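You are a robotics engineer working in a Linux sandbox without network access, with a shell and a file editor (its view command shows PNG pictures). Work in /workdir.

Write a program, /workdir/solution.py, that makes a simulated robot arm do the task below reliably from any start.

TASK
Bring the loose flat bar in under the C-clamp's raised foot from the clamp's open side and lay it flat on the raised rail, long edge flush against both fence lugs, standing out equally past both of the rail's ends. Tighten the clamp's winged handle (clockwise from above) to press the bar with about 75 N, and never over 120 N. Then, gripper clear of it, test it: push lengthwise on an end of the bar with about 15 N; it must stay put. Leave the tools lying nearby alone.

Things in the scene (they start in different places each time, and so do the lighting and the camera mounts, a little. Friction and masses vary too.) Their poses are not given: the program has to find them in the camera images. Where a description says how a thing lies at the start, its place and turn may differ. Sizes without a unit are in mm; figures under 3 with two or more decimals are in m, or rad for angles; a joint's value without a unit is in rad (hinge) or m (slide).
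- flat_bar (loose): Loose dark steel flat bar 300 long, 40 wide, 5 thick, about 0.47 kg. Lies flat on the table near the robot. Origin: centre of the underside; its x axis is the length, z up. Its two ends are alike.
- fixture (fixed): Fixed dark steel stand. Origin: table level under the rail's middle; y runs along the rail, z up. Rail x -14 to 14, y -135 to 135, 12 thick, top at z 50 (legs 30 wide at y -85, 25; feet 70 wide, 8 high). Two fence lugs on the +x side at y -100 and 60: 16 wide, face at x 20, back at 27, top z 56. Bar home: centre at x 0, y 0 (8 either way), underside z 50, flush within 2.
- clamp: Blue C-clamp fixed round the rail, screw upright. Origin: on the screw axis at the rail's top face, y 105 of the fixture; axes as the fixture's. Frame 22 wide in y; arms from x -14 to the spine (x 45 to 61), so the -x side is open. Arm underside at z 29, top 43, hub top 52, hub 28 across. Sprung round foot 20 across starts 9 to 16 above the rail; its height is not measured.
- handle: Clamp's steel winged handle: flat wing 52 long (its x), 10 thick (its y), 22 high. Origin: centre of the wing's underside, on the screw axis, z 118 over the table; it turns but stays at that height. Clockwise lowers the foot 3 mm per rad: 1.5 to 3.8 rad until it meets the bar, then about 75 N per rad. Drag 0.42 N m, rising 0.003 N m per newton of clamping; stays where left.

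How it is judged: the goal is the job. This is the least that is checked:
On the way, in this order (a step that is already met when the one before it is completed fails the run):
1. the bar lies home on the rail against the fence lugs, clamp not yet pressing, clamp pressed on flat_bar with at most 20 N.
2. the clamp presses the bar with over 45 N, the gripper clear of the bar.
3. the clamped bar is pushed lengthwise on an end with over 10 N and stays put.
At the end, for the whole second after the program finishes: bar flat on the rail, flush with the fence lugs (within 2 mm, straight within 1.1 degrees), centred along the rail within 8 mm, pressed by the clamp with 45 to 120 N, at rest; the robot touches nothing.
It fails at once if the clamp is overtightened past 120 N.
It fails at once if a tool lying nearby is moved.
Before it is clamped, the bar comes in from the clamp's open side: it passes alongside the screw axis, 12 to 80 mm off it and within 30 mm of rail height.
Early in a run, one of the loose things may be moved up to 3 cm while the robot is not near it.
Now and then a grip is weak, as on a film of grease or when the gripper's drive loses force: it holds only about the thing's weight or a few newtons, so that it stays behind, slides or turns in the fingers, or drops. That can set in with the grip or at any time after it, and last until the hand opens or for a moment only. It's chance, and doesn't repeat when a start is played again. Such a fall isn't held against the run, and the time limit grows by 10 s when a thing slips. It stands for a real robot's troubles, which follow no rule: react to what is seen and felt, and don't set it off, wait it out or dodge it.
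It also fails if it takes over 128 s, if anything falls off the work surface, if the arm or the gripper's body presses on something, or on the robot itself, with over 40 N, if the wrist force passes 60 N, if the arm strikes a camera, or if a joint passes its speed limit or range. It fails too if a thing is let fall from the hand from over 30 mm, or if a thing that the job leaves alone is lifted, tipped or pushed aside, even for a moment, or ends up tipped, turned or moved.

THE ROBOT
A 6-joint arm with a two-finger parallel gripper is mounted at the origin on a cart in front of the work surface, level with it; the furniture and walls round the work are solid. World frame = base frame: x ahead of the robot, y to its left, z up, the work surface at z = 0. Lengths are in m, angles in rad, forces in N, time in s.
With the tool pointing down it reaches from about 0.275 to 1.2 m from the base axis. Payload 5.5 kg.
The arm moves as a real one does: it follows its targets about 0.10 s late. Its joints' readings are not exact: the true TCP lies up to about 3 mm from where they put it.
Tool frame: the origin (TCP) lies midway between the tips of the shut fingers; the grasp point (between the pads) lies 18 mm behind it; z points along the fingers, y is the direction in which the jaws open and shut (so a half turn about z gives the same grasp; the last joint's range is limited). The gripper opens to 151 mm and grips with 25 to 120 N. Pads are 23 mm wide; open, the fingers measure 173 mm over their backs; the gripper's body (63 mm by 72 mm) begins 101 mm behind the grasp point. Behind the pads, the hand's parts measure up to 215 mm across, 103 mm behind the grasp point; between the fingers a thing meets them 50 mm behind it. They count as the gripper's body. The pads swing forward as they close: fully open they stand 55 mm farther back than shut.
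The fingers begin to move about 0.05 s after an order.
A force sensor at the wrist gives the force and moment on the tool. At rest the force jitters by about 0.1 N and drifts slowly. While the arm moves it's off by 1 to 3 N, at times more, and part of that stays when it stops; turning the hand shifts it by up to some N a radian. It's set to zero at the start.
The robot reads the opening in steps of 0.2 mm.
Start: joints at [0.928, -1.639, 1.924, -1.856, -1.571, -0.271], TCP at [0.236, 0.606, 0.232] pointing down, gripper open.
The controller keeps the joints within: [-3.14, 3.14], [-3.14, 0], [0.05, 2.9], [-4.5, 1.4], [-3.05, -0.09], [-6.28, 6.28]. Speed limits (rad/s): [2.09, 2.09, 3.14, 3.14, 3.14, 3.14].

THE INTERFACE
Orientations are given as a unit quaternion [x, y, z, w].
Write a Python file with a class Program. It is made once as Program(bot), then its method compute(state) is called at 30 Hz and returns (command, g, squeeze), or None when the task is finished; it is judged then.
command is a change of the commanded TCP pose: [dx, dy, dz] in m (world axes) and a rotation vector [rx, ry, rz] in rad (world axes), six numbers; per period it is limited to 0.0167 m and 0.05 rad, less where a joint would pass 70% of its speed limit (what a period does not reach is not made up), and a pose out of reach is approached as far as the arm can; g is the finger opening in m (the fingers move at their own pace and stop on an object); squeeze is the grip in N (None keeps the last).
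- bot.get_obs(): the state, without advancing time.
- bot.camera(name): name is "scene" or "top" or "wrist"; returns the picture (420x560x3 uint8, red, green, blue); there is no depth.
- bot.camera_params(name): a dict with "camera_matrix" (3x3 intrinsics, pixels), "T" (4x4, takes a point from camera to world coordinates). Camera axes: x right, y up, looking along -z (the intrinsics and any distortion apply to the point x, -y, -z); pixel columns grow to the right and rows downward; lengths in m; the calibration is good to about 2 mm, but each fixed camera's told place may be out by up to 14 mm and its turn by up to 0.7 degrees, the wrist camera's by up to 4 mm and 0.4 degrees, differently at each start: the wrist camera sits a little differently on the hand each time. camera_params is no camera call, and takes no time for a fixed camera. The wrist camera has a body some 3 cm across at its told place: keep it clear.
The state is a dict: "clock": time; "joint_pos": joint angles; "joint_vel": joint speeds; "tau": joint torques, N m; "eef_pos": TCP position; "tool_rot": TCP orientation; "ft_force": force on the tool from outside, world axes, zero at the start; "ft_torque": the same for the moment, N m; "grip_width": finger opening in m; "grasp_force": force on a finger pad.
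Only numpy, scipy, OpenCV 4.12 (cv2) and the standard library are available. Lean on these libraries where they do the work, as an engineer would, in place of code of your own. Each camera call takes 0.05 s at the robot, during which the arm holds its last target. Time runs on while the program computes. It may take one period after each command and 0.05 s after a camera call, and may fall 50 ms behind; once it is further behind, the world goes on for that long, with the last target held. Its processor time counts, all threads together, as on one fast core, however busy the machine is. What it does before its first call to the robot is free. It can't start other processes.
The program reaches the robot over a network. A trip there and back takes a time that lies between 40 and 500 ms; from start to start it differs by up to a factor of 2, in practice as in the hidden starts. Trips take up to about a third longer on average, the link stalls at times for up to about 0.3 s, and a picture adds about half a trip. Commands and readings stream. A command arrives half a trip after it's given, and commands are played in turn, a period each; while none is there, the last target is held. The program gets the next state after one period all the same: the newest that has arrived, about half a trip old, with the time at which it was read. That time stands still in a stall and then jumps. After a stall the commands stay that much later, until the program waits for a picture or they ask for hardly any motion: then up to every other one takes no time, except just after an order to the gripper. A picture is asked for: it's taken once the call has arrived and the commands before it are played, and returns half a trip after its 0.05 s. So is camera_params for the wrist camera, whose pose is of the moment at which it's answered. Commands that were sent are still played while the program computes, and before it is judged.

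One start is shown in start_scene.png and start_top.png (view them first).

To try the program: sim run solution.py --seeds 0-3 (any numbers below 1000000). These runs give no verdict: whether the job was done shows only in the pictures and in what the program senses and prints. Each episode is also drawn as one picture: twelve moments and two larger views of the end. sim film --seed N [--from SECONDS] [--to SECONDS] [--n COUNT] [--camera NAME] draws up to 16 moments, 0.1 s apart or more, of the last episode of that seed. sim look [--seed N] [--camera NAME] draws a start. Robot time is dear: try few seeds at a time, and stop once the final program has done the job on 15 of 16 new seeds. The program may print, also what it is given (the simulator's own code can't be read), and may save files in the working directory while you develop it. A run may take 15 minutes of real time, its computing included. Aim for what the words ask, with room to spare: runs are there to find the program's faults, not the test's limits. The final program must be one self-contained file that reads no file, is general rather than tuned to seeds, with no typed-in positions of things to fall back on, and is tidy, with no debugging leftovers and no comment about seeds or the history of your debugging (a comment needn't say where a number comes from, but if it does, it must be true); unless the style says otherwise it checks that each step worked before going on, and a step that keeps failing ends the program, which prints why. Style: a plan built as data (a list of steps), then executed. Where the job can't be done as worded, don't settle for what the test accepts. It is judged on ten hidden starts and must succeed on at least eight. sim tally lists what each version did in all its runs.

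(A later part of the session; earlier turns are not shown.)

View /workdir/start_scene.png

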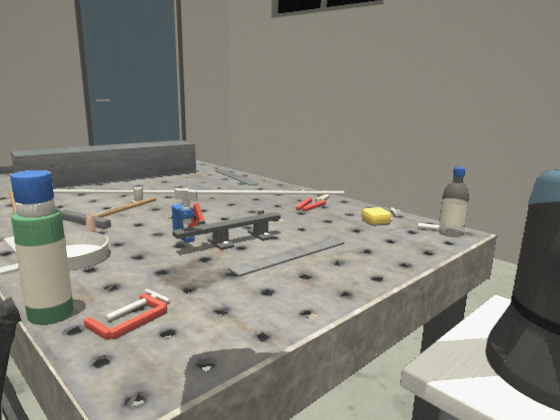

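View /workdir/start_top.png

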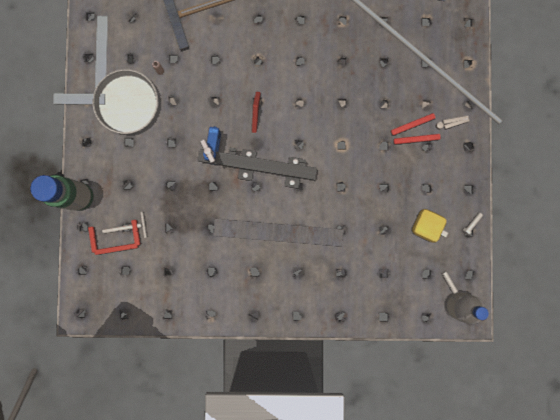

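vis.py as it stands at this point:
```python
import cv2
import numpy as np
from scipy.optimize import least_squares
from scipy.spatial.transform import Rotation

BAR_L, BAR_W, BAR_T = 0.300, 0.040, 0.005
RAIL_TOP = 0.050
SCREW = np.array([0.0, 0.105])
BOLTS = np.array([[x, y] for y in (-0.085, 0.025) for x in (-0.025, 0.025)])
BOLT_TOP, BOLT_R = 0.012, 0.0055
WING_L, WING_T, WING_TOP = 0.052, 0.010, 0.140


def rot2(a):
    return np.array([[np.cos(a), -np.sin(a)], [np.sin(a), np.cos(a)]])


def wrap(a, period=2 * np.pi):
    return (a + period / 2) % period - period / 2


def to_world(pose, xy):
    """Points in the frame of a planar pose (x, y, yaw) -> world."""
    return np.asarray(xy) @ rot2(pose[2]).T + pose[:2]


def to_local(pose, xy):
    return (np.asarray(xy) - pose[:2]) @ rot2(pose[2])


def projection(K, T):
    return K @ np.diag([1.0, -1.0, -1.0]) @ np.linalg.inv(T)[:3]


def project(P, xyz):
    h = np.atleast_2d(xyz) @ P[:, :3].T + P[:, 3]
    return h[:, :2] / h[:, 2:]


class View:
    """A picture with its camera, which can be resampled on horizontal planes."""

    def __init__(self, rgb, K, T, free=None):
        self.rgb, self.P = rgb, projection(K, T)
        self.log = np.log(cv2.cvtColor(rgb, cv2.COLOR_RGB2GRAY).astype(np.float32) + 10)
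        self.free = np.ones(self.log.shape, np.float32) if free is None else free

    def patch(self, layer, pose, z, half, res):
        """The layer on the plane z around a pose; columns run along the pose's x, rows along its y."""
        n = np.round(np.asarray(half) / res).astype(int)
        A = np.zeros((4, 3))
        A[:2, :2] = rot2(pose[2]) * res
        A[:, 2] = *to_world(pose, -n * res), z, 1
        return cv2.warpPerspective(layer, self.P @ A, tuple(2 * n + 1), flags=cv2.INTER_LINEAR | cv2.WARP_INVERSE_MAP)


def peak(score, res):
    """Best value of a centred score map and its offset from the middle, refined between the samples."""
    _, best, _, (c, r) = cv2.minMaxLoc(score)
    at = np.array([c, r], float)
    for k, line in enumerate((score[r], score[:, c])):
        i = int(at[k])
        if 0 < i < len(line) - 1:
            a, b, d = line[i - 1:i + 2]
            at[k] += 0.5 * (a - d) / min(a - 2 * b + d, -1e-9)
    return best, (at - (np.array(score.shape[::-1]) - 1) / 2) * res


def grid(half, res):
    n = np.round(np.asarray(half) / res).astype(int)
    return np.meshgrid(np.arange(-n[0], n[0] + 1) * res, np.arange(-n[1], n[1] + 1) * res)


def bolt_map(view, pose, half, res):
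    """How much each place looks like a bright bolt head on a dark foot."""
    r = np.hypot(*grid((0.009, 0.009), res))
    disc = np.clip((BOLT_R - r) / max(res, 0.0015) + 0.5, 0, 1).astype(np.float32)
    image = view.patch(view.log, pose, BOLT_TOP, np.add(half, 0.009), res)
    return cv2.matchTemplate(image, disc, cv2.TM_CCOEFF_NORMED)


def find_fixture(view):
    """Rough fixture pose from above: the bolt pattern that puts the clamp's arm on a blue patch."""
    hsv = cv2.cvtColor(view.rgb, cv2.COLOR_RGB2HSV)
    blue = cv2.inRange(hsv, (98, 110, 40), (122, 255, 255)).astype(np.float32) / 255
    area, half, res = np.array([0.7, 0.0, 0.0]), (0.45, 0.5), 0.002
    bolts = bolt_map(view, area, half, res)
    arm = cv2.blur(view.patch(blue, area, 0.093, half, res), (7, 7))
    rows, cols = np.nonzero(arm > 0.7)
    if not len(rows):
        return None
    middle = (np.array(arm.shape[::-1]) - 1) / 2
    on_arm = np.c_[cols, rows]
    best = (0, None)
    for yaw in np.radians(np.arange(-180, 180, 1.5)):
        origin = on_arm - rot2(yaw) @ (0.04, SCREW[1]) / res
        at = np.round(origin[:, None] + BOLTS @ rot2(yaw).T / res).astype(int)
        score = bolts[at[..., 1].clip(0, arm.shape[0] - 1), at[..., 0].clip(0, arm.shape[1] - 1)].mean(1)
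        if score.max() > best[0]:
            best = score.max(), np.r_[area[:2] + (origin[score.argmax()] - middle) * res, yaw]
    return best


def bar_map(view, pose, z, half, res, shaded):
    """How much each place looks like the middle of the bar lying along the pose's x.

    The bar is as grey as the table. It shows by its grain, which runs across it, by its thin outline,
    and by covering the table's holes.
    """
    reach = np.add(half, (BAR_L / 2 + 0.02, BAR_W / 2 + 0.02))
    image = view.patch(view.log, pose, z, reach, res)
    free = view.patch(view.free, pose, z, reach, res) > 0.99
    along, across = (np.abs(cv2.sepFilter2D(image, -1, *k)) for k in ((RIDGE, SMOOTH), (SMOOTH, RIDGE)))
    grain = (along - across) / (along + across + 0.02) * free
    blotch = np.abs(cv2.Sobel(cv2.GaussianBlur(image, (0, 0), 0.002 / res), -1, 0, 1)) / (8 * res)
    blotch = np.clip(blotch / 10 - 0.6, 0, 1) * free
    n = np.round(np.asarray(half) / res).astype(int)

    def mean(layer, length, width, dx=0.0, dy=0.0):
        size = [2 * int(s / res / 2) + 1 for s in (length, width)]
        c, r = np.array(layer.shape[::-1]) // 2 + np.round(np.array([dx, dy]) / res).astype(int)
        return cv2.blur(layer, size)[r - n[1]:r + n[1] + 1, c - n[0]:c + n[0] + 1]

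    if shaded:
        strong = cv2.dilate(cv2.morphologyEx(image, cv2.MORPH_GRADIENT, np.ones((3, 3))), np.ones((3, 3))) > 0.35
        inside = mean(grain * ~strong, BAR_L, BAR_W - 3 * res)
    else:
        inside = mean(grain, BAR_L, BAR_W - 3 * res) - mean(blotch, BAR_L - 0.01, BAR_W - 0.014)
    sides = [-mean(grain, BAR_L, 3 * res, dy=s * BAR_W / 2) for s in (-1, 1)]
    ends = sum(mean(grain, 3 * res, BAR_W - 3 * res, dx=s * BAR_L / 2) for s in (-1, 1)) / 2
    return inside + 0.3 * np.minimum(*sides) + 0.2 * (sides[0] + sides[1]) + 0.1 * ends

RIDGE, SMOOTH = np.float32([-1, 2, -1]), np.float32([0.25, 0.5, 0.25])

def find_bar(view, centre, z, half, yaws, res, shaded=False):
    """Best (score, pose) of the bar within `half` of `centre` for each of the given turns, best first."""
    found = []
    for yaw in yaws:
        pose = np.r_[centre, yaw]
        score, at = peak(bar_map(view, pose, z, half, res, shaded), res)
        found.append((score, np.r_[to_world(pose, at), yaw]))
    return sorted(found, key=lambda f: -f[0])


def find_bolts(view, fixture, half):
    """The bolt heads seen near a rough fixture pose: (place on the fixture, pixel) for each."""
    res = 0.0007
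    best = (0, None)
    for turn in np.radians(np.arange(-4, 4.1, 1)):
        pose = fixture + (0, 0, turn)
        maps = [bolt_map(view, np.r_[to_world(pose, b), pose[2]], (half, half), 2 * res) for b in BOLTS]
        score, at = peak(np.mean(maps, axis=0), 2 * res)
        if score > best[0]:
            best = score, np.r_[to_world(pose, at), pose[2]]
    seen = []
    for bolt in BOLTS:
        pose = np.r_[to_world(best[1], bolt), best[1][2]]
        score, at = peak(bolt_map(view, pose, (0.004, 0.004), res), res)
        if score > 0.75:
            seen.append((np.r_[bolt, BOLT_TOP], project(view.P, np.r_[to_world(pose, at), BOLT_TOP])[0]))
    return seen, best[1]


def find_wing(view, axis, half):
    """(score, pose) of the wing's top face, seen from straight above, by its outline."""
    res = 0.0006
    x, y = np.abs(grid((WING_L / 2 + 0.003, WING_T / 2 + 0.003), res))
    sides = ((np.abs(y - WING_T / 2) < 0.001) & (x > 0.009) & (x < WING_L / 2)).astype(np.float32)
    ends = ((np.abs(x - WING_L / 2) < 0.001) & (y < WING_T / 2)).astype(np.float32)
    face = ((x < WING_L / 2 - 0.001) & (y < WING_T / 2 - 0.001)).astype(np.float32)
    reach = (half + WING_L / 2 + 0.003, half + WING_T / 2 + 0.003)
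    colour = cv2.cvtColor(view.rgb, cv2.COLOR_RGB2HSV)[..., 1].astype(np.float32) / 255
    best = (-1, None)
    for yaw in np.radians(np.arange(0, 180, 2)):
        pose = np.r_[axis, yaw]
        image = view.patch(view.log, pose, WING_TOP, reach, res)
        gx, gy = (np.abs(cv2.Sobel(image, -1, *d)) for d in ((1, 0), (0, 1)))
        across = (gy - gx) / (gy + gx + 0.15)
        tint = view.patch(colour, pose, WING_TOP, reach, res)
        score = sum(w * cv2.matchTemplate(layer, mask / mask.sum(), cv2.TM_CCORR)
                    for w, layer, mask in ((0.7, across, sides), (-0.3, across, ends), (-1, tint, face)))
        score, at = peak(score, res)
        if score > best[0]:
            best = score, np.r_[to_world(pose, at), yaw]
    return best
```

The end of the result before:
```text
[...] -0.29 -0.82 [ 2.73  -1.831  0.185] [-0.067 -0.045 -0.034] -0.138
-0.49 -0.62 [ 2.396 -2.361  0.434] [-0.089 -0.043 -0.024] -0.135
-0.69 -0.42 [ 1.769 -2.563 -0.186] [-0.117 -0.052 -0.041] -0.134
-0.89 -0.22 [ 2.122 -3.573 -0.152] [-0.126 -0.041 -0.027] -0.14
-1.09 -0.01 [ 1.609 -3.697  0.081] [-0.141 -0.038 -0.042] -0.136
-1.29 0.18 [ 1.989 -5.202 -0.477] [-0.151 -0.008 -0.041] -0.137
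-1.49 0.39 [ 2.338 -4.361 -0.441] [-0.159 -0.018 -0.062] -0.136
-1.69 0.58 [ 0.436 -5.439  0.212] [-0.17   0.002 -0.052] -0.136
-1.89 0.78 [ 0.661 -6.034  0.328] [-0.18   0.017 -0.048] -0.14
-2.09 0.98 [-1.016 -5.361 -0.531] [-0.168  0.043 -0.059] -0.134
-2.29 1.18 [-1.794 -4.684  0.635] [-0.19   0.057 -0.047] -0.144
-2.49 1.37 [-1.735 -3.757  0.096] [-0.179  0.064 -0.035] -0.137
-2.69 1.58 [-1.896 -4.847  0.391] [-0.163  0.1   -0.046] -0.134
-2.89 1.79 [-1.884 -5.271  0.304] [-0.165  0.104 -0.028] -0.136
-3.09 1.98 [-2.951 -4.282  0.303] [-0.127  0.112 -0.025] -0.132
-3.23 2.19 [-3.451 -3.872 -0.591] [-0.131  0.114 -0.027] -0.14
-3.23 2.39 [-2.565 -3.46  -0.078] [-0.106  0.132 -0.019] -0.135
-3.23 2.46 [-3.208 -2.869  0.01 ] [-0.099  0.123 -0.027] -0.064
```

```bash
cd /workdir; cat fw.py > p3.py; cat >> p3.py <<'E'
class Program(Base):
    name='p3'
    def run(s):
        s.w=0.054
        yield from s.move([0.2,0.36,0.24],-np.pi/4,w=1.4); yield from s.hold(.4); s.snap('scene'); s.snap('wrist')
        s.w=0.0;yield from s.hold(1); s.snap('scene')
        yield from s.move(s.p,np.pi/4,w=1.4); yield from s.hold(.4); s.snap('scene')
E
sim run p3.py --seeds 1; cat > t5.py <<'E'
from vis import *
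import pickle
D=pickle.load(open('d/p3_0.pkl','rb'))[0]; out=[]
for i in (0,2,3):
    n,im,c,o=D[i]; P=projection(c['camera_matrix'],c['T']); res=.0004
    u=np.array([1,1,0])/2**.5; A=np.zeros((4,3)); A[:3,0]=-u*res; A[2,1]=-res; A[:3,2]=o['eef_pos']+u*.12+[0,0,.24]; A[3,2]=1
    w=cv2.warpPerspective(im[...,::-1],P@A,(600,680),flags=cv2.INTER_CUBIC|cv2.WARP_INVERSE_MAP)
    w=(255*(w/255)**.6).astype(np.uint8)
    for k in range(0,700,50): w[k:k+1,::3]=(0,255,0); w[::3,k:k+1]=(0,255,0)
    out.append(w)
cv2.imwrite('m.png',np.hstack(out))
E
python3 t5.py
```

View /workdir/m.png

```text
seed 1: ran (8.52 s)
  peaks (forces smoothed over 0.04 s; joint_speed as a share of its limit): {'wrist_N': 0.56, 'joint_speed': 0.44}
  printed:
    saved 0
seed 1 drawn, picture: /workdir/pics/film_7_1.png
1 run
```

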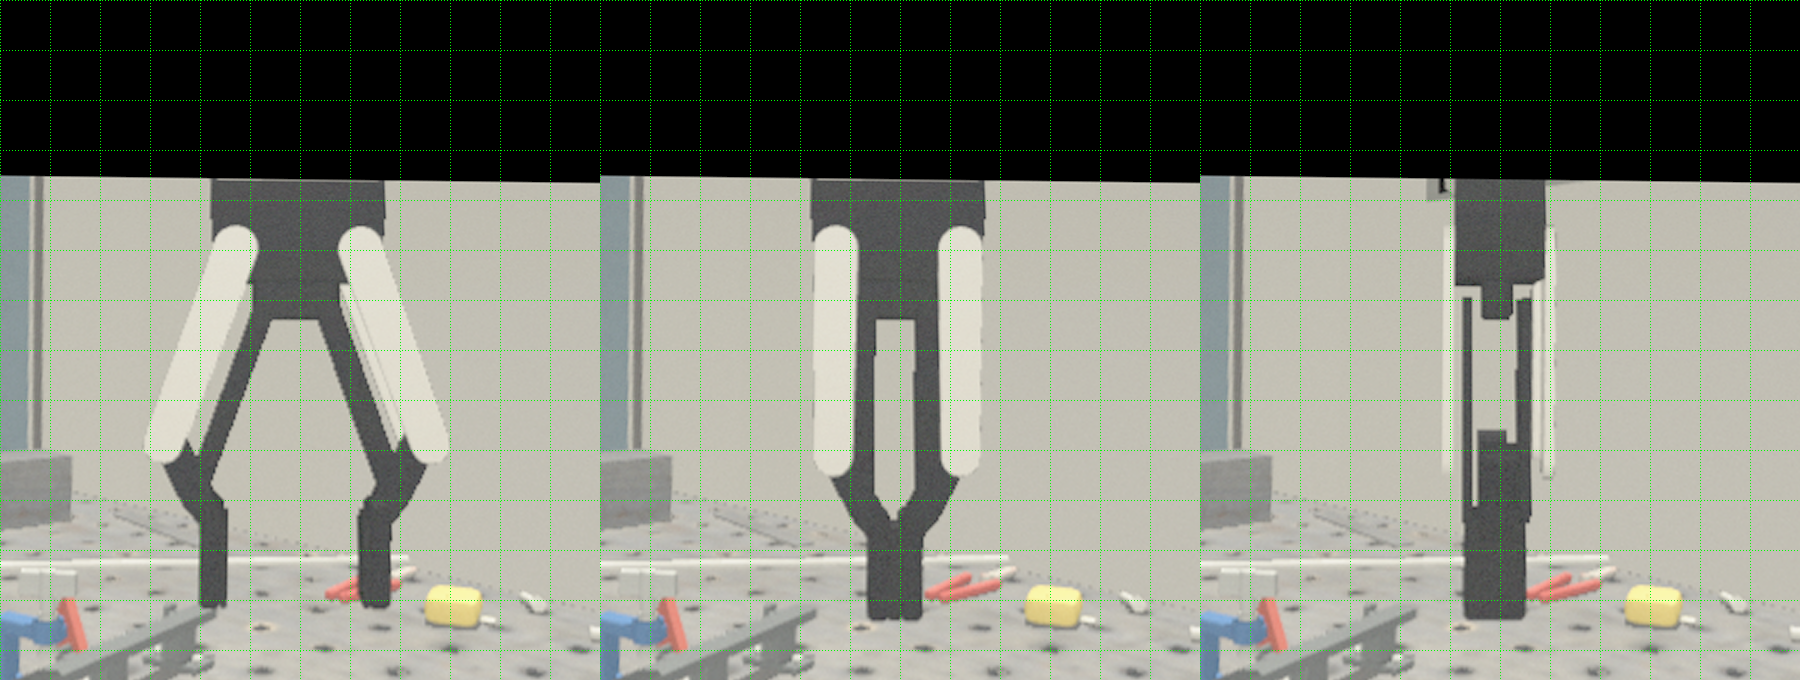

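```bash
cd /workdir; cat > solution.py <<'E'
"""Clamp a flat bar on a rail against two fence lugs, then test that it holds.

The job is the list PLAN at the end of this file. Each step is a generator that yields one command per
period and raises StepFailed if its check fails; the plan says at which step to take the job up again.
Planar poses are (x, y, yaw). Hand poses are (x, y, z, yaw), the tool always pointing down.
"""
from collections import Counter, deque, namedtuple

import cv2
import numpy as np
from scipy.interpolate import BPoly
from scipy.optimize import least_squares
from scipy.spatial.transform import Rotation

DT = 1 / 30
QUARTER = np.pi / 2

# The bar, and the fixture in its own frame. Boxes are (x, y, half size in x, half size in y).
BAR_L, BAR_W, BAR_T, BAR_WEIGHT = 0.300, 0.040, 0.005, 4.6
RAIL_TOP = 0.050
RAIL = [(0.0, 0.0, 0.014, 0.135)]
LUGS = [(0.0235, y, 0.0035, 0.008) for y in (-0.100, 0.060)]
FEET = [(0.0, y, 0.035, 0.015) for y in (-0.085, 0.025)]
SPINE = [(0.055, 0.105, 0.010, 0.011)]
CLAMP = [(0.025, 0.105, 0.040, 0.014), (0.0, 0.105, 0.026, 0.026)]
BOLTS = np.array([[x, y] for y in (-0.085, 0.025) for x in (-0.025, 0.025)])
BOLT_TOP, BOLT_R = 0.0115, 0.0055
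SCREW = np.array([0.0, 0.105])
WING_L, WING_T, WING_TOP = 0.052, 0.010, 0.140
FREE_TURN, CLAMP_PER_RAD, DRAG_PER_N = (1.5, 3.8), 75.0, 0.003

# The hand.
FINGER_LINK, FINGER_HALF = 0.080, 0.0115
OPEN, AROUND_BAR, AROUND_WING = 0.151, 0.052, 0.030
TRAVEL_Z = 0.170

# How the job is done.
CLAMP_FORCE, TEST_FORCE = 75.0, 15.0
BAR_SQUEEZE, WING_SQUEEZE = 50.0, 110.0
TIP_GAP = 0.0006                                   # fingertips over the surface that the gripped bar lies on
CARRY_HEIGHT, ENTRY_HEIGHT = 0.066, RAIL_TOP + 0.0023
ENTRY = [(-0.085, 0.12), (-0.030, 0.12), (-0.003, 0.0)]  # the bar's x and slant on its way under the foot
MAX_FAILURES = 3


class StepFailed(Exception):
    pass


def require(condition, why):
    if not condition:
        raise StepFailed(why)


# ---------------------------------------------------------------- geometry

def rot2(a):
    return np.array([[np.cos(a), -np.sin(a)], [np.sin(a), np.cos(a)]])


def wrap(a, period=2 * np.pi):
    return (a + period / 2) % period - period / 2


def to_world(pose, xy):
    return np.asarray(xy) @ rot2(pose[2]).T + pose[:2]


def to_local(pose, xy):
    return (np.asarray(xy) - pose[:2]) @ rot2(pose[2])


def shifted(pose, x=0.0, y=0.0, turn=0.0):
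    """A pose given in the frame of another."""
    return np.r_[to_world(pose, (x, y)), pose[2] + turn]


def heading(yaw):
    return np.array([np.cos(yaw), np.sin(yaw), 0.0])


def matrix(position, rotation):
    T = np.eye(4)
    T[:3, :3], T[:3, 3] = rotation.as_matrix(), position
    return T


def tip_setback(opening):
    """How far the fingertips stand behind the TCP."""
    return FINGER_LINK - np.sqrt(FINGER_LINK ** 2 - (opening / 2) ** 2)


def clearance(fixture, boxes, pose, half):
    """Least distance from the outline of a rectangle at `pose` to some of the fixture's boxes."""
    t, one = np.linspace(-1, 1, 31), np.ones(31)
    outline = np.r_[np.c_[t, one], np.c_[t, -one], np.c_[one, t], np.c_[-one, t]] * half
    boxes = np.array(boxes)
    gap = np.abs(to_local(fixture, to_world(pose, outline))[:, None] - boxes[:, :2]) - boxes[:, 2:]
    return (np.linalg.norm(gap.clip(0), axis=2) + gap.max(axis=2).clip(max=0)).min()


def curve(points, n):
    """n points along the Bezier curve with these control points."""
    return BPoly(np.array(points, float)[:, None], [0, 1])(np.linspace(0, 1, n))


# ---------------------------------------------------------------- vision

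def projection(K, T):
    return K @ np.diag([1.0, -1.0, -1.0]) @ np.linalg.inv(T)[:3]


def project(P, xy, z):
    h = P @ np.r_[xy, z, 1]
    return h[:2] / h[2]


def cells(half, res):
    return np.round(np.asarray(half) / res).astype(int)


def grid(half, res):
    return np.meshgrid(*(np.arange(-n, n + 1) * res for n in cells(half, res)))


def peak(score, res):
    """Best value of a centred score map and its offset from the middle, refined between the samples."""
    _, best, _, (c, r) = cv2.minMaxLoc(score)
    at = np.array([c, r], float)
    for k, line in enumerate((score[r], score[:, c])):
        i = int(at[k])
        if 0 < i < len(line) - 1:
            a, b, d = line[i - 1:i + 2]
            at[k] += 0.5 * (a - d) / min(a - 2 * b + d, -1e-9)
    return best, (at - (np.array(score.shape[::-1]) - 1) / 2) * res


class View:
    """A picture with its camera, to be resampled on horizontal planes."""

    def __init__(self, rgb, K, T, on_wrist):
        self.rgb, self.K, self.T, self.on_wrist = rgb, K, T, on_wrist
        self.P = projection(K, T)
        self.hsv = cv2.cvtColor(rgb, cv2.COLOR_RGB2HSV)
        self.log = np.log(cv2.cvtColor(rgb, cv2.COLOR_RGB2GRAY).astype(np.float32) + 10)
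        self.free = np.zeros_like(self.log)
        self.free[2:-2, 2:-2] = 1
        if on_wrist:  # the open hand fills the picture's lower corners and its bottom
            self.free[250:, :80] = self.free[250:, 385:] = self.free[340:] = 0

    def patch(self, layer, pose, z, half, res):
        """The layer on the plane z around a pose; columns run along the pose's x, rows along its y."""
        n = cells(half, res)
        A = np.zeros((4, 3))
        A[:2, :2] = rot2(pose[2]) * res
        A[:, 2] = *to_world(pose, -n * res), z, 1
        return cv2.warpPerspective(layer, self.P @ A, tuple(2 * n + 1), flags=cv2.INTER_LINEAR | cv2.WARP_INVERSE_MAP)


def bolt_map(view, pose, half, res):
    """How much each place looks like a bright bolt head on a dark foot."""
    r = np.hypot(*grid((0.009, 0.009), res))
    disc = np.clip((BOLT_R - r) / max(res, 0.0015) + 0.5, 0, 1).astype(np.float32)
    image = view.patch(view.log, pose, BOLT_TOP, np.add(half, 0.009), res)
    return cv2.matchTemplate(image, disc, cv2.TM_CCOEFF_NORMED)


def find_fixture(view, area, half):
    """(score, rough pose) of the fixture: the bolt pattern that puts the clamp's arm on something blue."""
    res = 0.002
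    bolts = bolt_map(view, area, half, res)
    blue = cv2.inRange(view.hsv, (98, 110, 40), (122, 255, 255)).astype(np.float32) / 255
    on_arm = np.argwhere(cv2.blur(view.patch(blue, area, 0.093, half, res), (7, 7)) > 0.7)[:, ::-1]
    best = 0, None
    for yaw in np.radians(np.arange(-180, 180, 1.5)) if len(on_arm) else ():
        origin = on_arm - rot2(yaw) @ (0.04, SCREW[1]) / res
        at = np.round(origin[:, None] + BOLTS @ rot2(yaw).T / res).astype(int)
        score = bolts[at[..., 1].clip(0, bolts.shape[0] - 1), at[..., 0].clip(0, bolts.shape[1] - 1)].mean(1)
        if score.max() > best[0]:
            best = score.max(), shifted(area, *(origin[score.argmax()] - cells(half, res)) * res, yaw)
    return best


def find_bolts(view, fixture, half):
    """A better fixture pose, and (place on the fixture, height, pixel) of each bolt head that shows clearly."""
    fits = []
    for turn in np.radians(np.arange(-4, 4.1, 1)):
        pose = shifted(fixture, turn=turn)
        score, at = peak(np.mean([bolt_map(view, shifted(pose, *b), (half, half), 0.0014) for b in BOLTS], 0), 0.0014)
        fits.append((score, shifted(pose, *at)))
    fixture = max(fits, key=lambda f: f[0])[1]
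    marks = []
    for bolt in BOLTS:
        score, at = peak(bolt_map(view, shifted(fixture, *bolt), (0.004, 0.004), 0.0007), 0.0007)
        if score > 0.75:
            marks.append((bolt, BOLT_TOP, project(view.P, to_world(fixture, bolt + at), BOLT_TOP)))
    return fixture, marks


def find_wing(view, axis, half):
    """(score, pose) of the wing's top face, by its outline and its lack of colour."""
    res = 0.0008
    size = np.array([WING_L, WING_T]) / 2 + 0.003
    x, y = np.abs(grid(size, res))
    sides = (np.abs(y - WING_T / 2) < 0.001) & (x > 0.009) & (x < WING_L / 2)
    ends = (np.abs(x - WING_L / 2) < 0.001) & (y < WING_T / 2)
    face = (x < WING_L / 2 - 0.001) & (y < WING_T / 2 - 0.001)
    colour = view.hsv[..., 1].astype(np.float32) / 255
    reach = (cells(size, res) + cells(half, res)) * res
    fits = []
    for yaw in np.radians(np.arange(0, 180, 2)):
        pose = np.r_[axis, yaw]
        image, tint = (view.patch(layer, pose, WING_TOP, reach, res) for layer in (view.log, colour))
        gx, gy = (np.abs(cv2.Sobel(image, -1, *d)) for d in ((1, 0), (0, 1)))
        across = (gy - gx) / (gy + gx + 0.15)
        score, at = peak(sum(weight * cv2.matchTemplate(layer, np.float32(mask / mask.sum()), cv2.TM_CCORR)
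                             for weight, layer, mask in ((0.7, across, sides), (-0.3, across, ends), (-1, tint, face))), res)
        fits.append((score, shifted(pose, *at)))
    return max(fits, key=lambda f: f[0])


def bar_map(view, pose, z, half, res):
    """How much each place looks like the middle of the bar, lying along the pose's x with its top at z.

    The bar is as grey as the table. It shows by its grain, which runs across it, and by its thin outline.
    """
    reach = np.add(half, (BAR_L / 2 + 0.02, BAR_W / 2 + 0.02))
    image = view.patch(view.log, pose, z, reach, res)
    free = view.patch(view.free, pose, z, reach, res) > 0.99
    ridge, smooth = np.float32([-1, 2, -1]), np.float32([0.25, 0.5, 0.25])
    along, across = (np.abs(cv2.sepFilter2D(image, -1, *k)) for k in ((ridge, smooth), (smooth, ridge)))
    grain = (along - across) / (along + across + 0.02) * free
    nx, ny = cells(half, res)

    def mean(layer, length, width, dx=0.0, dy=0.0):
        c, r = np.array(layer.shape[::-1]) // 2 + cells((dx, dy), res)
        return cv2.blur(layer, [2 * int(s / res / 2) + 1 for s in (length, width)])[r - ny:r + ny + 1, c - nx:c + nx + 1]

    if view.on_wrist:  # the edges of the arm's shadow cross the bar: leave them out
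        hard = cv2.dilate(cv2.morphologyEx(image, cv2.MORPH_GRADIENT, np.ones((3, 3))), np.ones((3, 3))) > 0.35
        inside = mean(grain * ~hard, BAR_L, BAR_W - 3 * res)
    else:  # from afar the grain is faint, but no hole or tool may show within the outline
        slope = np.abs(cv2.Sobel(cv2.GaussianBlur(image, (0, 0), 0.002 / res), -1, 0, 1)) / (8 * res)
        inside = mean(grain, BAR_L, BAR_W - 3 * res) - mean((slope / 10 - 0.6).clip(0, 1), BAR_L - 0.01, BAR_W - 0.014)
    left, right = (-mean(grain, BAR_L, 3 * res, dy=s * BAR_W / 2) for s in (-1, 1))
    ends = sum(mean(grain, 3 * res, BAR_W - 3 * res, dx=s * BAR_L / 2) for s in (-1, 1))
    return inside + 0.3 * np.minimum(left, right) + 0.2 * (left + right) + 0.05 * ends


def match_bar(view, near, z, half, turns, res):
    """(score, pose) of the bar near a pose for each of the turns (degrees), best first."""
    fits = []
    for turn in np.radians(turns):
        pose = shifted(near, turn=turn)
        score, at = peak(bar_map(view, pose, z, half, res), res)
        fits.append((score, shifted(pose, *at)))
    return sorted(fits, key=lambda f: -f[0])


def find_bar(view, near, support, half, turn):
    """(score, pose) of the bar lying at height `support` in a wrist picture, coarse and then fine."""
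    z = support + BAR_T
    pose = match_bar(view, near, z, half, np.arange(-turn, turn + 0.1, 1.0), 0.0012)[0][1]
    return match_bar(view, pose, z, (min(half[0], 0.02), 0.004), np.arange(-1, 1.1, 0.25), 0.0009)[0]


def calibrate(sightings, fixture):
    """The fixture's pose and the error of the camera's mount that together explain (view, marks) best."""
    def mount(x):
        return matrix(x[3:6], Rotation.from_rotvec(x[6:9]))

    def residuals(x):
        misses = [project(projection(view.K, view.T @ mount(x)), to_world(x[:3], xy), z) - pixel
                  for view, marks in sightings for xy, z, pixel in marks]
        return np.r_[np.ravel(misses) / 0.4, x[3:6] / 0.002, x[6:9] / 0.004]

    fit = least_squares(residuals, np.r_[fixture, np.zeros(6)], loss="soft_l1", x_scale=0.001)
    return fit.x[:3], mount(fit.x), 0.4 * np.median(np.abs(fit.fun[:-6]))


def clamp_onset(turned, moment):
    """The turn at which the handle's drag began to rise, and the rise per radian since.

    The sensor's zero wanders as the hand turns, so the level before the rise may slope a little.
    """
    recent = turned > turned[-1] - 2.2
    x, y = turned[recent], moment[recent]

    def fit(onset, rise):
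        A = np.c_[np.ones_like(x), x - onset, (x - onset).clip(0)]
        prior = np.array([[0, 0.3, 0], [0, 0, rise]])
        A, b = np.r_[A, prior], np.r_[y, 0, rise * CLAMP_PER_RAD * DRAG_PER_N]
        c = np.linalg.lstsq(A, b, rcond=None)[0]
        return np.sum((A @ c - b) ** 2), c[2]

    onsets = np.arange(x[-1], max(x[-1] - 1.5, x[0] + 0.3), -0.02)
    onset = min(onsets, key=lambda o: fit(o, 2.0)[0], default=x[-1])
    return onset, fit(onset, 1e-3)[1]


# ---------------------------------------------------------------- motion

class Hand:
    """Keeps the commanded pose and the readings. Its generators yield one command per period."""

    def __init__(self, state):
        self.history = deque(maxlen=6)
        self.sense(state)
        self.target = np.r_[state["eef_pos"], self.tool_yaw()]
        self.opening, self.squeeze = OPEN, BAR_SQUEEZE

    def sense(self, state):
        self.state = state
        self.position, self.width = np.array(state["eef_pos"]), state["grip_width"]
        self.force, self.moment = np.array(state["ft_force"]), np.array(state["ft_torque"])
        self.history.append(np.r_[self.force, self.moment])

    def tool_yaw(self):
        x = Rotation.from_quat(self.state["tool_rot"]).apply([1, 0, 0])
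        return np.arctan2(x[1], x[0])

    def pose(self):
        """The measured pose, its yaw counted on like the target's."""
        return np.r_[self.position, self.target[3] + wrap(self.tool_yaw() - self.target[3])]

    def load(self):
        """Force and moment, averaged over the last readings."""
        return np.mean(self.history, axis=0)

    def command(self, target):
        step = target - self.target
        self.target = np.array(target, float)
        return np.r_[step[:3], 0.0, 0.0, step[3]], self.opening, self.squeeze

    def hold(self, seconds):
        for _ in range(round(seconds / DT)):
            yield self.command(self.target)

    def move(self, *points, speed=0.4, accel=1.5):
        """Go smoothly to the last pose, along a curve drawn towards those before it."""
        path = curve([self.target, *points], 60)
        steps = np.diff(path, axis=0)
        lengths = np.linalg.norm(steps[:, :3], axis=1)
        effort = np.r_[0, np.cumsum(np.maximum(lengths / speed, np.abs(steps[:, 3]) / 1.4) + 1e-9)]
        seconds = max(1.5 * effort[-1], np.sqrt(6 * lengths.sum() / accel), np.sqrt(np.abs(steps[:, 3]).sum()), 0.1)
        for u in np.linspace(0, 1, int(seconds / DT) + 2)[1:]:
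            yield self.command(np.array([np.interp(u * u * (3 - 2 * u) * effort[-1], effort, p) for p in path.T]))

    def move_by(self, offset, **how):
        yield from self.move(self.target + np.r_[offset, 0.0], **how)

    def rise(self, z=TRAVEL_Z):
        if self.target[2] < z:
            yield from self.move_by((0, 0, z - self.target[2]))

    def settle(self):
        """Wait in free space until the arm has arrived; make up what a speed limit has cut off."""
        goal = self.target
        for _ in range(3):
            moving_at = self.state["clock"]
            while self.state["clock"] < moving_at + 1.0:
                yield self.command(self.target)
                miss = self.pose() - goal
                if np.linalg.norm(miss[:3]) < 0.0003 and abs(miss[3]) < 0.003:
                    return
                if np.abs(self.state["joint_vel"]).max() > 0.01:
                    moving_at = self.state["clock"]
            self.target = self.pose()
            yield from self.move(goal)
        raise StepFailed("the arm does not reach its target")

    def fingers(self, opening, squeeze=None):
        """Open to a width, or close until the fingers stop on something."""
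        self.opening, self.squeeze = opening, squeeze or self.squeeze
        closing, deadline = opening < self.width, self.state["clock"] + 3.0
        while abs(self.width - opening) > 0.001 and self.state["clock"] < deadline:
            yield self.command(self.target)
            if closing and self.state["grasp_force"] > 0.7 * self.squeeze:
                break

    def feel(self, goal, force, speed=0.004, lead=0.0006, zero=None):
        """Go towards a pose until a force is met; tells whether one was.

        The arm is stiff and the readings are late, so the target is kept within `lead` of the measured
        position: that bounds the force, however slow the link is.
        """
        start, zero = self.target, self.load()[:3] if zero is None else zero
        way = goal - start
        length = max(np.linalg.norm(way[:3]), 1e-6)
        sent, deadline = 0.0, self.state["clock"] + 2.0 + length / min(speed, lead)
        while True:
            done = (self.position - start[:3]) @ way[:3] / length
            if (zero - self.force) @ way[:3] / length > force:
                yield self.command(start + way * done / length)
                return True
            if done > length - lead / 4:
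                yield self.command(goal)
                return False
            require(self.state["clock"] < deadline, "the arm is stuck")
            sent = max(sent, min(sent + speed * DT, done + lead, length))
            yield self.command(start + way * sent / length)

    def yielding(self, zero, yaw):
        """A command that gives way to sideways force: the joints' give shows where the hand is pressed to."""
        relaxed = self.position + (self.force - zero) / 150e3
        return self.command(np.r_[self.target[:3] + 0.25 * (relaxed - self.target[:3]), yaw])


# ---------------------------------------------------------------- the job

Step = namedtuple("Step", "name run retry_at")


class Program:
    def __init__(self, bot):
        self.bot = bot
        self.hand = Hand(bot.get_obs())
        wrist = bot.camera_params("wrist")
        self.wrist_K, self.mount = wrist["camera_matrix"], np.linalg.inv(self.tool_frame()) @ wrist["T"]
        self.fixture = None    # its pose
        self.sightings = []    # wrist views of it, with the marks found in them
        self.guesses = []      # where the bar may lie, likeliest first
        self.bar = None        # its pose when last seen
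        self.support = 0.0     # height of what it lies on
        self.table = None      # TCP height at which the shut fingers touch the table
        self.grip_at = 0.0     # where it is gripped, from its middle along its length
        self.wing_yaw = None   # hand yaw that fits the wing
        self.turn_from = None  # hand yaw at which the tightening began
        self.drag = []         # (turn, moment) while tightening
        self.commands = self.execute(PLAN)

    def compute(self, state):
        self.hand.sense(state)
        return next(self.commands, None)

    def execute(self, plan):
        names, failures = [step.name for step in plan], Counter()
        index = 0
        while index < len(plan):
            step = plan[index]
            try:
                note = yield from step.run(self)
                print(f"{self.hand.state['clock']:6.1f} s  {step.name}: {note or 'done'}")
                index += 1
            except StepFailed as why:
                failures[step.name] += 1
                print(f"{self.hand.state['clock']:6.1f} s  {step.name} FAILED: {why}")
                if step.retry_at is None or failures[step.name] >= MAX_FAILURES:
                    print(f"Stopping with the job not done, at '{step.name}': {why}")
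                    return
                index = names.index(step.retry_at)

    # ------------------------------------------------------------ helpers

    def tool_frame(self):
        state = self.bot.get_obs()
        return matrix(state["eef_pos"], Rotation.from_quat(state["tool_rot"]))

    def on_fixture(self, x, y, z, turn=QUARTER):
        """A hand pose given in the fixture's frame."""
        return np.r_[to_world(self.fixture, (x, y)), z, self.fixture[2] + turn]

    def along_rail(self, bar):
        """The same bar pose, with its x towards the clamp's end of the rail."""
        rail = self.fixture[2] + QUARTER
        return np.r_[bar[:2], rail + wrap(bar[2] - rail, np.pi)]

    def holding_pose(self, bar, underside):
        """The hand pose that holds the bar at a pose and height."""
        z = self.table + underside + TIP_GAP - tip_setback(BAR_W)
        return np.r_[to_world(bar, (self.grip_at, 0)), z, bar[2]]

    def picture(self):
        yield from self.hand.hold(0.3)
        rgb = self.bot.camera("wrist")
        self.hand.sense(self.bot.get_obs())
        return View(rgb, self.wrist_K, self.tool_frame() @ self.mount, on_wrist=True)

    def look_from(self, camera, z, arch=0.0):
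        """A wrist picture with the camera over a planar pose and the TCP at height z."""
        hand = self.hand
        goal = np.r_[to_world(camera, self.mount[:2, 3] * (-1, 1)), z, camera[2]]
        yield from hand.rise(TRAVEL_Z - 0.01)
        hand.opening = OPEN
        yield from hand.move((hand.target + goal) / 2 + (0, 0, arch, 0), goal)
        return (yield from self.picture())

    def top_view(self):
        params = self.bot.camera_params("top")
        return View(self.bot.camera("top"), params["camera_matrix"], params["T"], on_wrist=False)

    def guess_bar(self, view):
        """Distinct likely places of the bar on the table between the robot and the fixture."""
        near = np.r_[0.8 * self.fixture[0], 0.3 * self.fixture[1], 0.0]
        self.guesses = []
        for _, pose in match_bar(view, near, BAR_T, (0.25, 0.25), np.arange(0, 180, 1.5), 0.0023):
            if len(self.guesses) < 3 and all(np.linalg.norm(pose[:2] - g[:2]) > 0.08 for g in self.guesses):
                self.guesses.append(self.along_rail(pose))

    def bar_offsets(self, bar):
        """The bar's offset from home: across the rail, along it, and its slant."""
        return *to_local(self.fixture, bar[:2]), bar[2] - self.fixture[2] - QUARTER

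    def carrying(self, motion):
        """Run a motion while watching that the bar stays in the fingers."""
        hand = self.hand
        try:
            while hand.width > BAR_W - 0.002:
                command = next(motion)
                self.guesses = [shifted(hand.pose()[[0, 1, 3]], -self.grip_at)]
                yield command
        except StopIteration as end:
            return end.value
        raise StepFailed("the bar slipped from the fingers")

    def choose_grip(self):
        """The place nearest the bar's middle where the hand clears the fixture, now and at the rail."""
        levels = [(LUGS, (0.013, 0.038)), (CLAMP, (0.023, 0.060))] if self.support else [
            (FEET, (0.012, 0.038)), (RAIL + LUGS, (0.014, 0.050)), (CLAMP, (0.033, 0.060))]
        for along in sorted(np.arange(-0.070, 0.031, 0.005), key=abs):
            if all(clearance(self.fixture, boxes, shifted(self.bar, along), half) > 0.002 for boxes, half in levels):
                return along
        return None

    # ------------------------------------------------------------ steps

    def survey(self):
        yield from self.hand.hold(DT)
        view = self.top_view()
        score, self.fixture = find_fixture(view, np.array([0.75, 0.0, 0.0]), (0.45, 0.5))
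        require(score > 0.5, "no fixture in the top picture")
        self.guess_bar(view)
        return f"fixture near {self.fixture.round(3)}, bar near {self.guesses[0].round(3)}"

    def measure_fixture(self):
        """Views from three sides fix both the fixture's pose and the wrist camera's true mount."""
        aside = 0.012 * len(self.sightings) / 3  # a repeat moves the arm's shadow
        for x, y, turn in ((0.0, SCREW[1], QUARTER), (0.015, -0.02, 0.0), (0.0, -0.085, -QUARTER)):
            view = yield from self.look_from(shifted(self.fixture, x, y + aside, turn), 0.19 + aside,
                                             arch=0.0 if self.sightings else 0.2)
            fixture, marks = find_bolts(view, self.fixture, 0.05)
            if len(marks) >= 2:
                self.fixture = fixture
            if y == SCREW[1]:
                score, wing = find_wing(view, to_world(self.fixture, SCREW), 0.005)
                if score > 0.25:
                    marks.append((SCREW, WING_TOP, project(view.P, wing[:2], WING_TOP)))
            self.sightings.append((view, marks))
        counts = [len(marks) for _, marks in self.sightings]
        require(sum(counts) >= 7 and sum(n >= 2 for n in counts) >= 2, f"too few marks seen: {counts}")
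        fixture, correction, miss = calibrate(self.sightings, self.fixture)
        require(miss < 0.7, f"the views disagree by {miss:.1f} pixels")
        self.fixture, self.mount = fixture, self.mount @ correction
        return f"at {fixture.round(4)}, from {counts} marks within {miss:.2f} pixels"

    def locate_bar(self):
        hand = self.hand
        if hand.opening < BAR_W:
            yield from hand.fingers(AROUND_BAR - 0.006)
        if not self.guesses:
            yield from hand.rise()
            yield from hand.move(np.r_[0.3, -0.3, 0.35, hand.target[3]])
            yield from hand.settle()
            self.guess_bar(self.top_view())
        while self.guesses:
            near = self.along_rail(self.guesses.pop(0))
            for _ in range(2):
                view = yield from self.look_from(shifted(near, 0.0, -0.03, -QUARTER), TRAVEL_Z)
                fits = [(*find_bar(view, near, 0.0, (0.08, 0.08), 20), 0.0)]
                if self.table is not None and abs(self.bar_offsets(near)[0]) < 0.05:
                    home = shifted(self.fixture, -0.005, 0.0, QUARTER)
                    fits.append((*find_bar(view, home, RAIL_TOP, (0.04, 0.012), 8), RAIL_TOP))
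                score, bar, support = max(fits, key=lambda f: f[0])
                along, across = np.abs(to_local(near, bar[:2]))
                if score > 0.21 and along < 0.055 and across < 0.05:
                    self.bar, self.support, self.guesses = self.along_rail(bar), support, [bar]
                    return f"at {self.bar.round(4)} on the {'rail' if support else 'table'}, score {score:.2f}"
                if score < 0.15:
                    break
                near = self.along_rail(bar)
        raise StepFailed("the bar is not where it was thought to be")

    def grasp_bar(self):
        hand = self.hand
        self.grip_at = self.choose_grip()
        require(self.grip_at is not None, "no room for the fingers beside the bar")
        hand.opening = AROUND_BAR
        over = np.r_[to_world(self.bar, (self.grip_at, 0)), TRAVEL_Z, self.bar[2]]
        yield from hand.move(over)
        yield from hand.move_by((0, 0, self.support + 0.025 - TRAVEL_Z))
        if not self.support:
            score, bar = find_bar((yield from self.picture()), self.bar, 0.0, (0.0, 0.035), 8)
            moved = to_local(self.bar, bar[:2])[1]
            require(abs(moved) < 0.004 and abs(bar[2] - self.bar[2]) < 0.05, "the bar has been moved")
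            touching = -tip_setback(AROUND_BAR) + (self.table or 0.0)
            doubt = 0.0033 if self.table is None else 0.0015
            yield from hand.move_by((0, 0, touching + doubt - hand.target[2]), accel=0.4)
            yield from hand.settle()
            yield from hand.hold(0.1)
            require((yield from hand.feel(hand.target - (0, 0, doubt + 0.005, 0), 3.0)), "the table was not felt")
            self.table = hand.position[2] + tip_setback(AROUND_BAR)
        yield from hand.move(self.holding_pose(self.bar, self.support), accel=0.4)
        yield from hand.settle()
        yield from hand.hold(0.2)
        self.empty_load = hand.load()
        yield from hand.fingers(BAR_W - 0.006, BAR_SQUEEZE)
        require(abs(hand.width - BAR_W) < 0.002, f"the fingers stopped at {hand.width * 1e3:.1f} mm")
        return f"{self.grip_at * 1e3:.0f} mm from its middle, table at {self.table * 1e3:.1f} mm"

    def lift_bar(self):
        hand = self.hand
        lifted = self.holding_pose(self.bar, ENTRY_HEIGHT if self.support else CARRY_HEIGHT)
        yield from self.carrying(hand.move(lifted, accel=0.6))
        yield from self.carrying(hand.settle())
        yield from self.carrying(hand.hold(0.3))
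        load = hand.load() - self.empty_load
        require(-load[2] > 0.5 * BAR_WEIGHT, "the bar stayed behind")
        off_middle = load[3:] @ heading(self.bar[2] + QUARTER) / load[2]
        if abs(off_middle - self.grip_at) > 0.010:
            self.grip_at = off_middle
        return f"{-load[2]:.1f} N, balanced {off_middle * 1e3:.1f} mm from the grip"

    def carry_bar(self):
        """To the rail's open side, along the shortest curve that keeps the bar off the fixture."""
        if self.support:
            return "already on the rail"
        hand = self.hand
        x, slant = ENTRY[0]
        entry = shifted(self.fixture, x, 0.0, QUARTER + slant)

        def cost(via):
            path = curve([self.bar, via, entry], 20)
            rail = min(clearance(self.fixture, RAIL + LUGS, p, (BAR_L / 2, BAR_W / 2)) for p in path[1:])
            clamp = min(clearance(self.fixture, CLAMP, pose, half) for p in path[1:]
                        for pose, half in ((p, (BAR_L / 2, BAR_W / 2)), (shifted(p, self.grip_at), (0.023, 0.055))))
            length = np.linalg.norm(np.diff(path[:, :2], axis=0), axis=1).sum()
            return length + 3 * max(0.01 - rail, 0) + 100 * max(0.012 - clamp, 0)

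        middle = (self.bar + entry) / 2
        via = min((middle + np.r_[rot2(self.fixture[2]) @ (dx, dy), 0.0]
                   for dx in (0.0, -0.05, -0.12) for dy in (0.0, -0.15, 0.15)), key=cost)
        yield from self.carrying(hand.move(self.holding_pose(via, CARRY_HEIGHT), self.holding_pose(entry, CARRY_HEIGHT),
                                           speed=0.25, accel=0.6))
        yield from self.carrying(hand.move(self.holding_pose(entry, ENTRY_HEIGHT), accel=0.4))
        yield from self.carrying(hand.settle())

    def slide_under_foot(self):
        """Come in on a slant: a bar that hangs too low then meets the rail with its end, and gives."""
        hand = self.hand
        yield from self.carrying(hand.hold(0.1))
        zero = hand.load()[:3]
        for x, slant in ENTRY[2 if self.support else 1:]:
            goal = self.holding_pose(shifted(self.fixture, x, 0.0, QUARTER + slant), ENTRY_HEIGHT)
            if (yield from self.carrying(hand.feel(goal, 7.0, speed=0.03, lead=0.012, zero=zero))):
                yield from self.put_back()
                raise StepFailed("the bar met the fixture")
        yield from self.carrying(hand.settle())

    def put_back(self):
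        """Lay the bar on the table beside the fixture, to be gripped afresh."""
        hand = self.hand
        aside = shifted(self.fixture, -0.095, 0.0, QUARTER)
        yield from self.carrying(hand.move(self.holding_pose(aside, ENTRY_HEIGHT), accel=0.4))
        yield from self.carrying(hand.move(self.holding_pose(aside, 0.008), accel=0.4))
        yield from self.carrying(hand.settle())

    def lay_on_rail(self):
        hand = self.hand
        yield from self.carrying(hand.hold(0.1))
        start = hand.target[2]
        require((yield from self.carrying(hand.feel(hand.target - (0, 0, 0.005, 0), 3.0))), "the rail was not felt")
        lowered = start - hand.position[2]
        yield from hand.fingers(BAR_W + 0.006)
        return f"after {lowered * 1e3:.1f} mm"

    def push_to_fence(self):
        """One finger pushes the loose bar between the lugs, so that it aligns itself on both."""
        hand = self.hand
        across = heading(self.fixture[2])
        gap = (hand.opening - BAR_W) / 2
        yield from hand.move_by(across * (gap + 0.001) - (0, 0, 0.0012), accel=0.1)
        yield from hand.settle()
        yield from hand.hold(0.1)
        touched = yield from hand.feel(hand.target + np.r_[across * 0.006, 0], 7.0)
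        fence = to_local(self.fixture, hand.position[:2])[0] - gap
        hand.opening = AROUND_BAR
        yield from hand.move_by(-across * gap, accel=0.1)
        require(touched, "the fence was not felt")
        return f"felt {fence * 1e3:.1f} mm from where it was seen"

    def check_bar(self, view, along):
        score, bar = find_bar(view, shifted(self.fixture, turn=QUARTER), RAIL_TOP, (0.04, 0.012), 4)
        self.guesses = [bar]
        x, y, slant = self.bar_offsets(bar)
        seen = f"{x * 1e3:.1f} mm across, {y * 1e3:.1f} mm along, {np.degrees(slant):.1f} deg, score {score:.2f}"
        require(score > 0.15, f"no bar seen on the rail: {seen}")
        require(abs(x) < 0.002 and abs(y) < along and abs(slant) < 0.019, f"the bar is not home: {seen}")
        return seen

    def inspect_bar(self):
        view = yield from self.look_from(shifted(self.fixture, 0.0, 0.13, QUARTER), 0.23)
        seen = self.check_bar(view, 0.005)
        score, wing = find_wing(view, to_world(self.fixture, SCREW), 0.003)
        require(score > 0.15, "the wing was not seen")
        self.wing_yaw = self.hand.target[3] + wrap(wing[2] - self.hand.target[3], np.pi)
        return f"{seen}; wing score {score:.2f}"

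    def grip_wing(self):
        """Close slowly and give way, so that the wing centres the hand and not the other way round."""
        hand = self.hand
        yield from hand.fingers(AROUND_WING) if hand.opening < AROUND_WING else ()
        hand.opening = AROUND_WING
        around = np.r_[to_world(self.fixture, SCREW), self.table + WING_TOP - 0.018, self.wing_yaw]
        if hand.target[2] > WING_TOP:
            yield from hand.move(np.r_[around[:2], WING_TOP + 0.025, around[3]])
        yield from hand.move(around, accel=0.5)
        yield from hand.settle()
        yield from hand.hold(0.2)
        self.empty_load = hand.load()
        yield from hand.fingers(WING_T + 0.006, 25.0)
        while hand.opening > WING_T - 0.002:
            hand.opening -= 0.004 * DT
            yield hand.yielding(self.empty_load[:3], self.wing_yaw)
        hand.opening, hand.squeeze = 0.0, WING_SQUEEZE
        for _ in range(round(0.7 / DT)):
            yield hand.yielding(self.empty_load[:3], self.wing_yaw)
        require(abs(hand.width - WING_T) < 0.002, f"the fingers stopped at {hand.width * 1e3:.1f} mm")
        return f"centred by {np.linalg.norm(hand.position[:2] - around[:2]) * 1e3:.1f} mm"

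    def tighten(self):
        """Turn until the drag begins to rise, which is the foot meeting the bar, and a measured turn further."""
        hand = self.hand
        if self.turn_from is None:
            self.turn_from = hand.target[3]
        press_turn = CLAMP_FORCE / CLAMP_PER_RAD
        shut, begun = hand.width, self.turn_from - hand.target[3]
        onset, rise, rate, clock = np.inf, 0.0, 0.0, None
        while True:
            turned, sent = self.turn_from - hand.pose()[3], self.turn_from - hand.target[3]
            require(hand.width < shut + 0.002, "the wing forced the fingers open")
            if hand.state["clock"] != clock and hand.width < shut + 0.0007:
                clock, self.wing_yaw = hand.state["clock"], self.turn_from - turned
                if turned > begun + 0.1 and sent > turned + 0.01:
                    self.drag.append((turned, hand.moment[2]))
                if turned > FREE_TURN[0] - 0.2 and len(self.drag) > 10:
                    onset, rise = clamp_onset(*np.transpose(self.drag))
            if turned > onset + press_turn - 0.03:
                break
            require(turned < FREE_TURN[1] + press_turn + 0.2, "the foot meets nothing")
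            goal = min(onset + press_turn, turned + 0.45)
            rate = np.clip((goal - sent) / 0.15, 0.0, min(0.7, rate + 3 * DT))
            yield hand.yielding(self.empty_load[:3], hand.target[3] - rate * DT)
        by_turn = (self.turn_from - hand.target[3] - onset) * CLAMP_PER_RAD
        by_drag = by_turn / CLAMP_PER_RAD * rise / DRAG_PER_N
        seen = f"foot down at {onset:.2f} rad; {by_turn:.0f} N by the turn, {by_drag:.0f} N by the drag"
        require(by_drag > 45, f"the drag hardly rose: {seen}")
        return seen

    def release_wing(self):
        yield from self.hand.fingers(AROUND_WING)
        require(self.hand.width > AROUND_WING - 0.005, "the fingers did not open")
        yield from self.hand.rise()

    def push_test(self):
        """Shut fingers push on the bar's end that is away from the clamp."""
        hand = self.hand
        turn = hand.target[3] - self.fixture[2]
        turn -= wrap(turn, QUARTER)
        along = heading(self.fixture[2] + QUARTER)
        end = self.bar_offsets(self.guesses[0])[1] - BAR_L / 2 - FINGER_HALF
        z = self.table + RAIL_TOP - 0.004
        hand.opening = 0.0
        yield from hand.rise()
        yield from hand.move(self.on_fixture(0.0, end - 0.03, TRAVEL_Z + 0.02, turn), self.on_fixture(0.0, end - 0.012, z + 0.03, turn))
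        yield from hand.move(self.on_fixture(0.0, end - 0.012, z, turn), self.on_fixture(0.0, end - 0.004, z, turn), accel=0.4)
        yield from hand.settle()
        yield from hand.hold(0.2)
        zero = hand.load()[:3]
        require((yield from hand.feel(hand.target + np.r_[along * 0.012, 0], 2.0, lead=0.0006)), "the bar's end was not felt")
        touch = hand.position
        held, deadline = 0.0, hand.state["clock"] + 8.0
        while held < 1.0 and hand.state["clock"] < deadline and (hand.position - touch) @ along < 0.002:
            push = (zero - hand.load()[:3]) @ along
            held = held + DT if abs(push - TEST_FORCE) < 2.0 else 0.0
            yield hand.command(hand.target + np.r_[along * (TEST_FORCE - push) * 4e-5 * DT, 0])
        gave = (hand.position - touch) @ along
        yield from hand.move_by(-along * 0.012, accel=0.3)
        require(held >= 1.0 and gave < 0.001, f"the bar gave {gave * 1e3:.1f} mm")
        felt = to_local(self.fixture, touch[:2])[1] + BAR_L / 2 + FINGER_HALF
        return f"{push:.1f} N, hand gave {gave * 1e3:.2f} mm, bar's middle felt at {felt * 1e3:.1f} mm"

    def final_check(self):
        turn = self.hand.target[3] - self.fixture[2]
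        turn -= wrap(turn, np.pi)
        view = yield from self.look_from(shifted(self.fixture, 0.0, 0.03, turn), 0.2)
        return self.check_bar(view, 0.008)


PLAN = [
    Step("survey", Program.survey, "survey"),
    Step("measure the fixture", Program.measure_fixture, "measure the fixture"),
    Step("locate the bar", Program.locate_bar, "locate the bar"),
    Step("grasp the bar", Program.grasp_bar, "locate the bar"),
    Step("lift the bar", Program.lift_bar, "locate the bar"),
    Step("carry it to the open side", Program.carry_bar, "locate the bar"),
    Step("slide it under the foot", Program.slide_under_foot, "locate the bar"),
    Step("lay it on the rail", Program.lay_on_rail, "locate the bar"),
    Step("push it to the fence", Program.push_to_fence, "locate the bar"),
    Step("inspect the bar", Program.inspect_bar, "locate the bar"),
    Step("grip the wing", Program.grip_wing, "grip the wing"),
    Step("tighten", Program.tighten, "grip the wing"),
    Step("release the wing", Program.release_wing, "release the wing"),
    Step("push test", Program.push_test, None),
    Step("final check", Program.final_check, None),
]
E
cat > devtail.py <<'E'

import pickle, os
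_P=Program
class _Bot:
    def __init__(s,b): s.b=b; s.D=[]
    def get_obs(s): return s.b.get_obs()
    def camera_params(s,n): return s.b.camera_params(n)
    def camera(s,n): return s.b.camera(n)
_V=View.__init__; VIEWS=[]
def _vi(s,rgb,K,T,on_wrist): _V(s,rgb,K,T,on_wrist); VIEWS.append(('v',rgb,dict(camera_matrix=K,T=T),on_wrist))
View.__init__=_vi
class Program(_P):
    def __init__(s,bot):
        s.L=[]; super().__init__(bot); i=0
        while os.path.exists(f'd/r_{i}.pkl') or os.path.exists(f'd/r_{i}.lock'): i+=1
        s.fn=f'd/r_{i}.pkl'; open(f'd/r_{i}.lock','w'); print(s.fn); s.last=None
    def dump(s): pickle.dump((VIEWS,s.L,dict(fixture=s.fixture,drag=s.drag,table=s.table)),open(s.fn,'wb'))
    def compute(s,st):
        try: c=super().compute(st)
        except Exception: s.dump(); raise
        fr=s.commands.gi_frame; tag=fr.f_locals['step'].name if fr else 'end'
        s.L.append((tag,s.hand.target.copy(),s.hand.opening,st))
        big=np.linalg.norm(st['ft_force'])>42 and not getattr(s,'big',0)
        if big: s.big=1
        if c is None or big or (tag!=s.last and tag in('tighten','push test')): s.dump()
        s.last=tag
        return c
E
cat > dev.sh <<'E'
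cat solution.py devtail.py $2 > dev.py; sim run dev.py --seeds $1
E
bash dev.sh 0
```

```text
seed 0: ran (43.23 s, 0.55 s of it while the program computed)
  peaks (forces smoothed over 0.04 s; joint_speed as a share of its limit): {'wrist_N': 21.41, 'joint_speed': 0.44}
  printed:
    d/r_0.pkl
       0.2 s  survey: fixture near [ 0.692 -0.001 -0.262], bar near [0.504 0.133 1.833]
       9.2 s  measure the fixture: at [ 0.6818 -0.0032 -0.2452], from [5, 4, 4] marks within 0.15 pixels
      12.3 s  locate the bar: at [0.4992 0.1065 1.8544] on the table, score 0.44
      20.6 s  grasp the bar FAILED: the fingers stopped at 36.7 mm
      24.2 s  locate the bar: at [0.4998 0.1054 1.8631] on the table, score 0.47
      31.4 s  grasp the bar FAILED: the fingers stopped at 36.7 mm
      35.0 s  locate the bar: at [0.4999 0.1054 1.8588] on the table, score 0.45
      41.7 s  grasp the bar FAILED: the fingers stopped at 37.2 mm
    Stopping with the job not done, at 'grasp the bar': the fingers stopped at 37.2 mm
seed 0 drawn, picture: /workdir/pics/film_8_0.png
1 run
```

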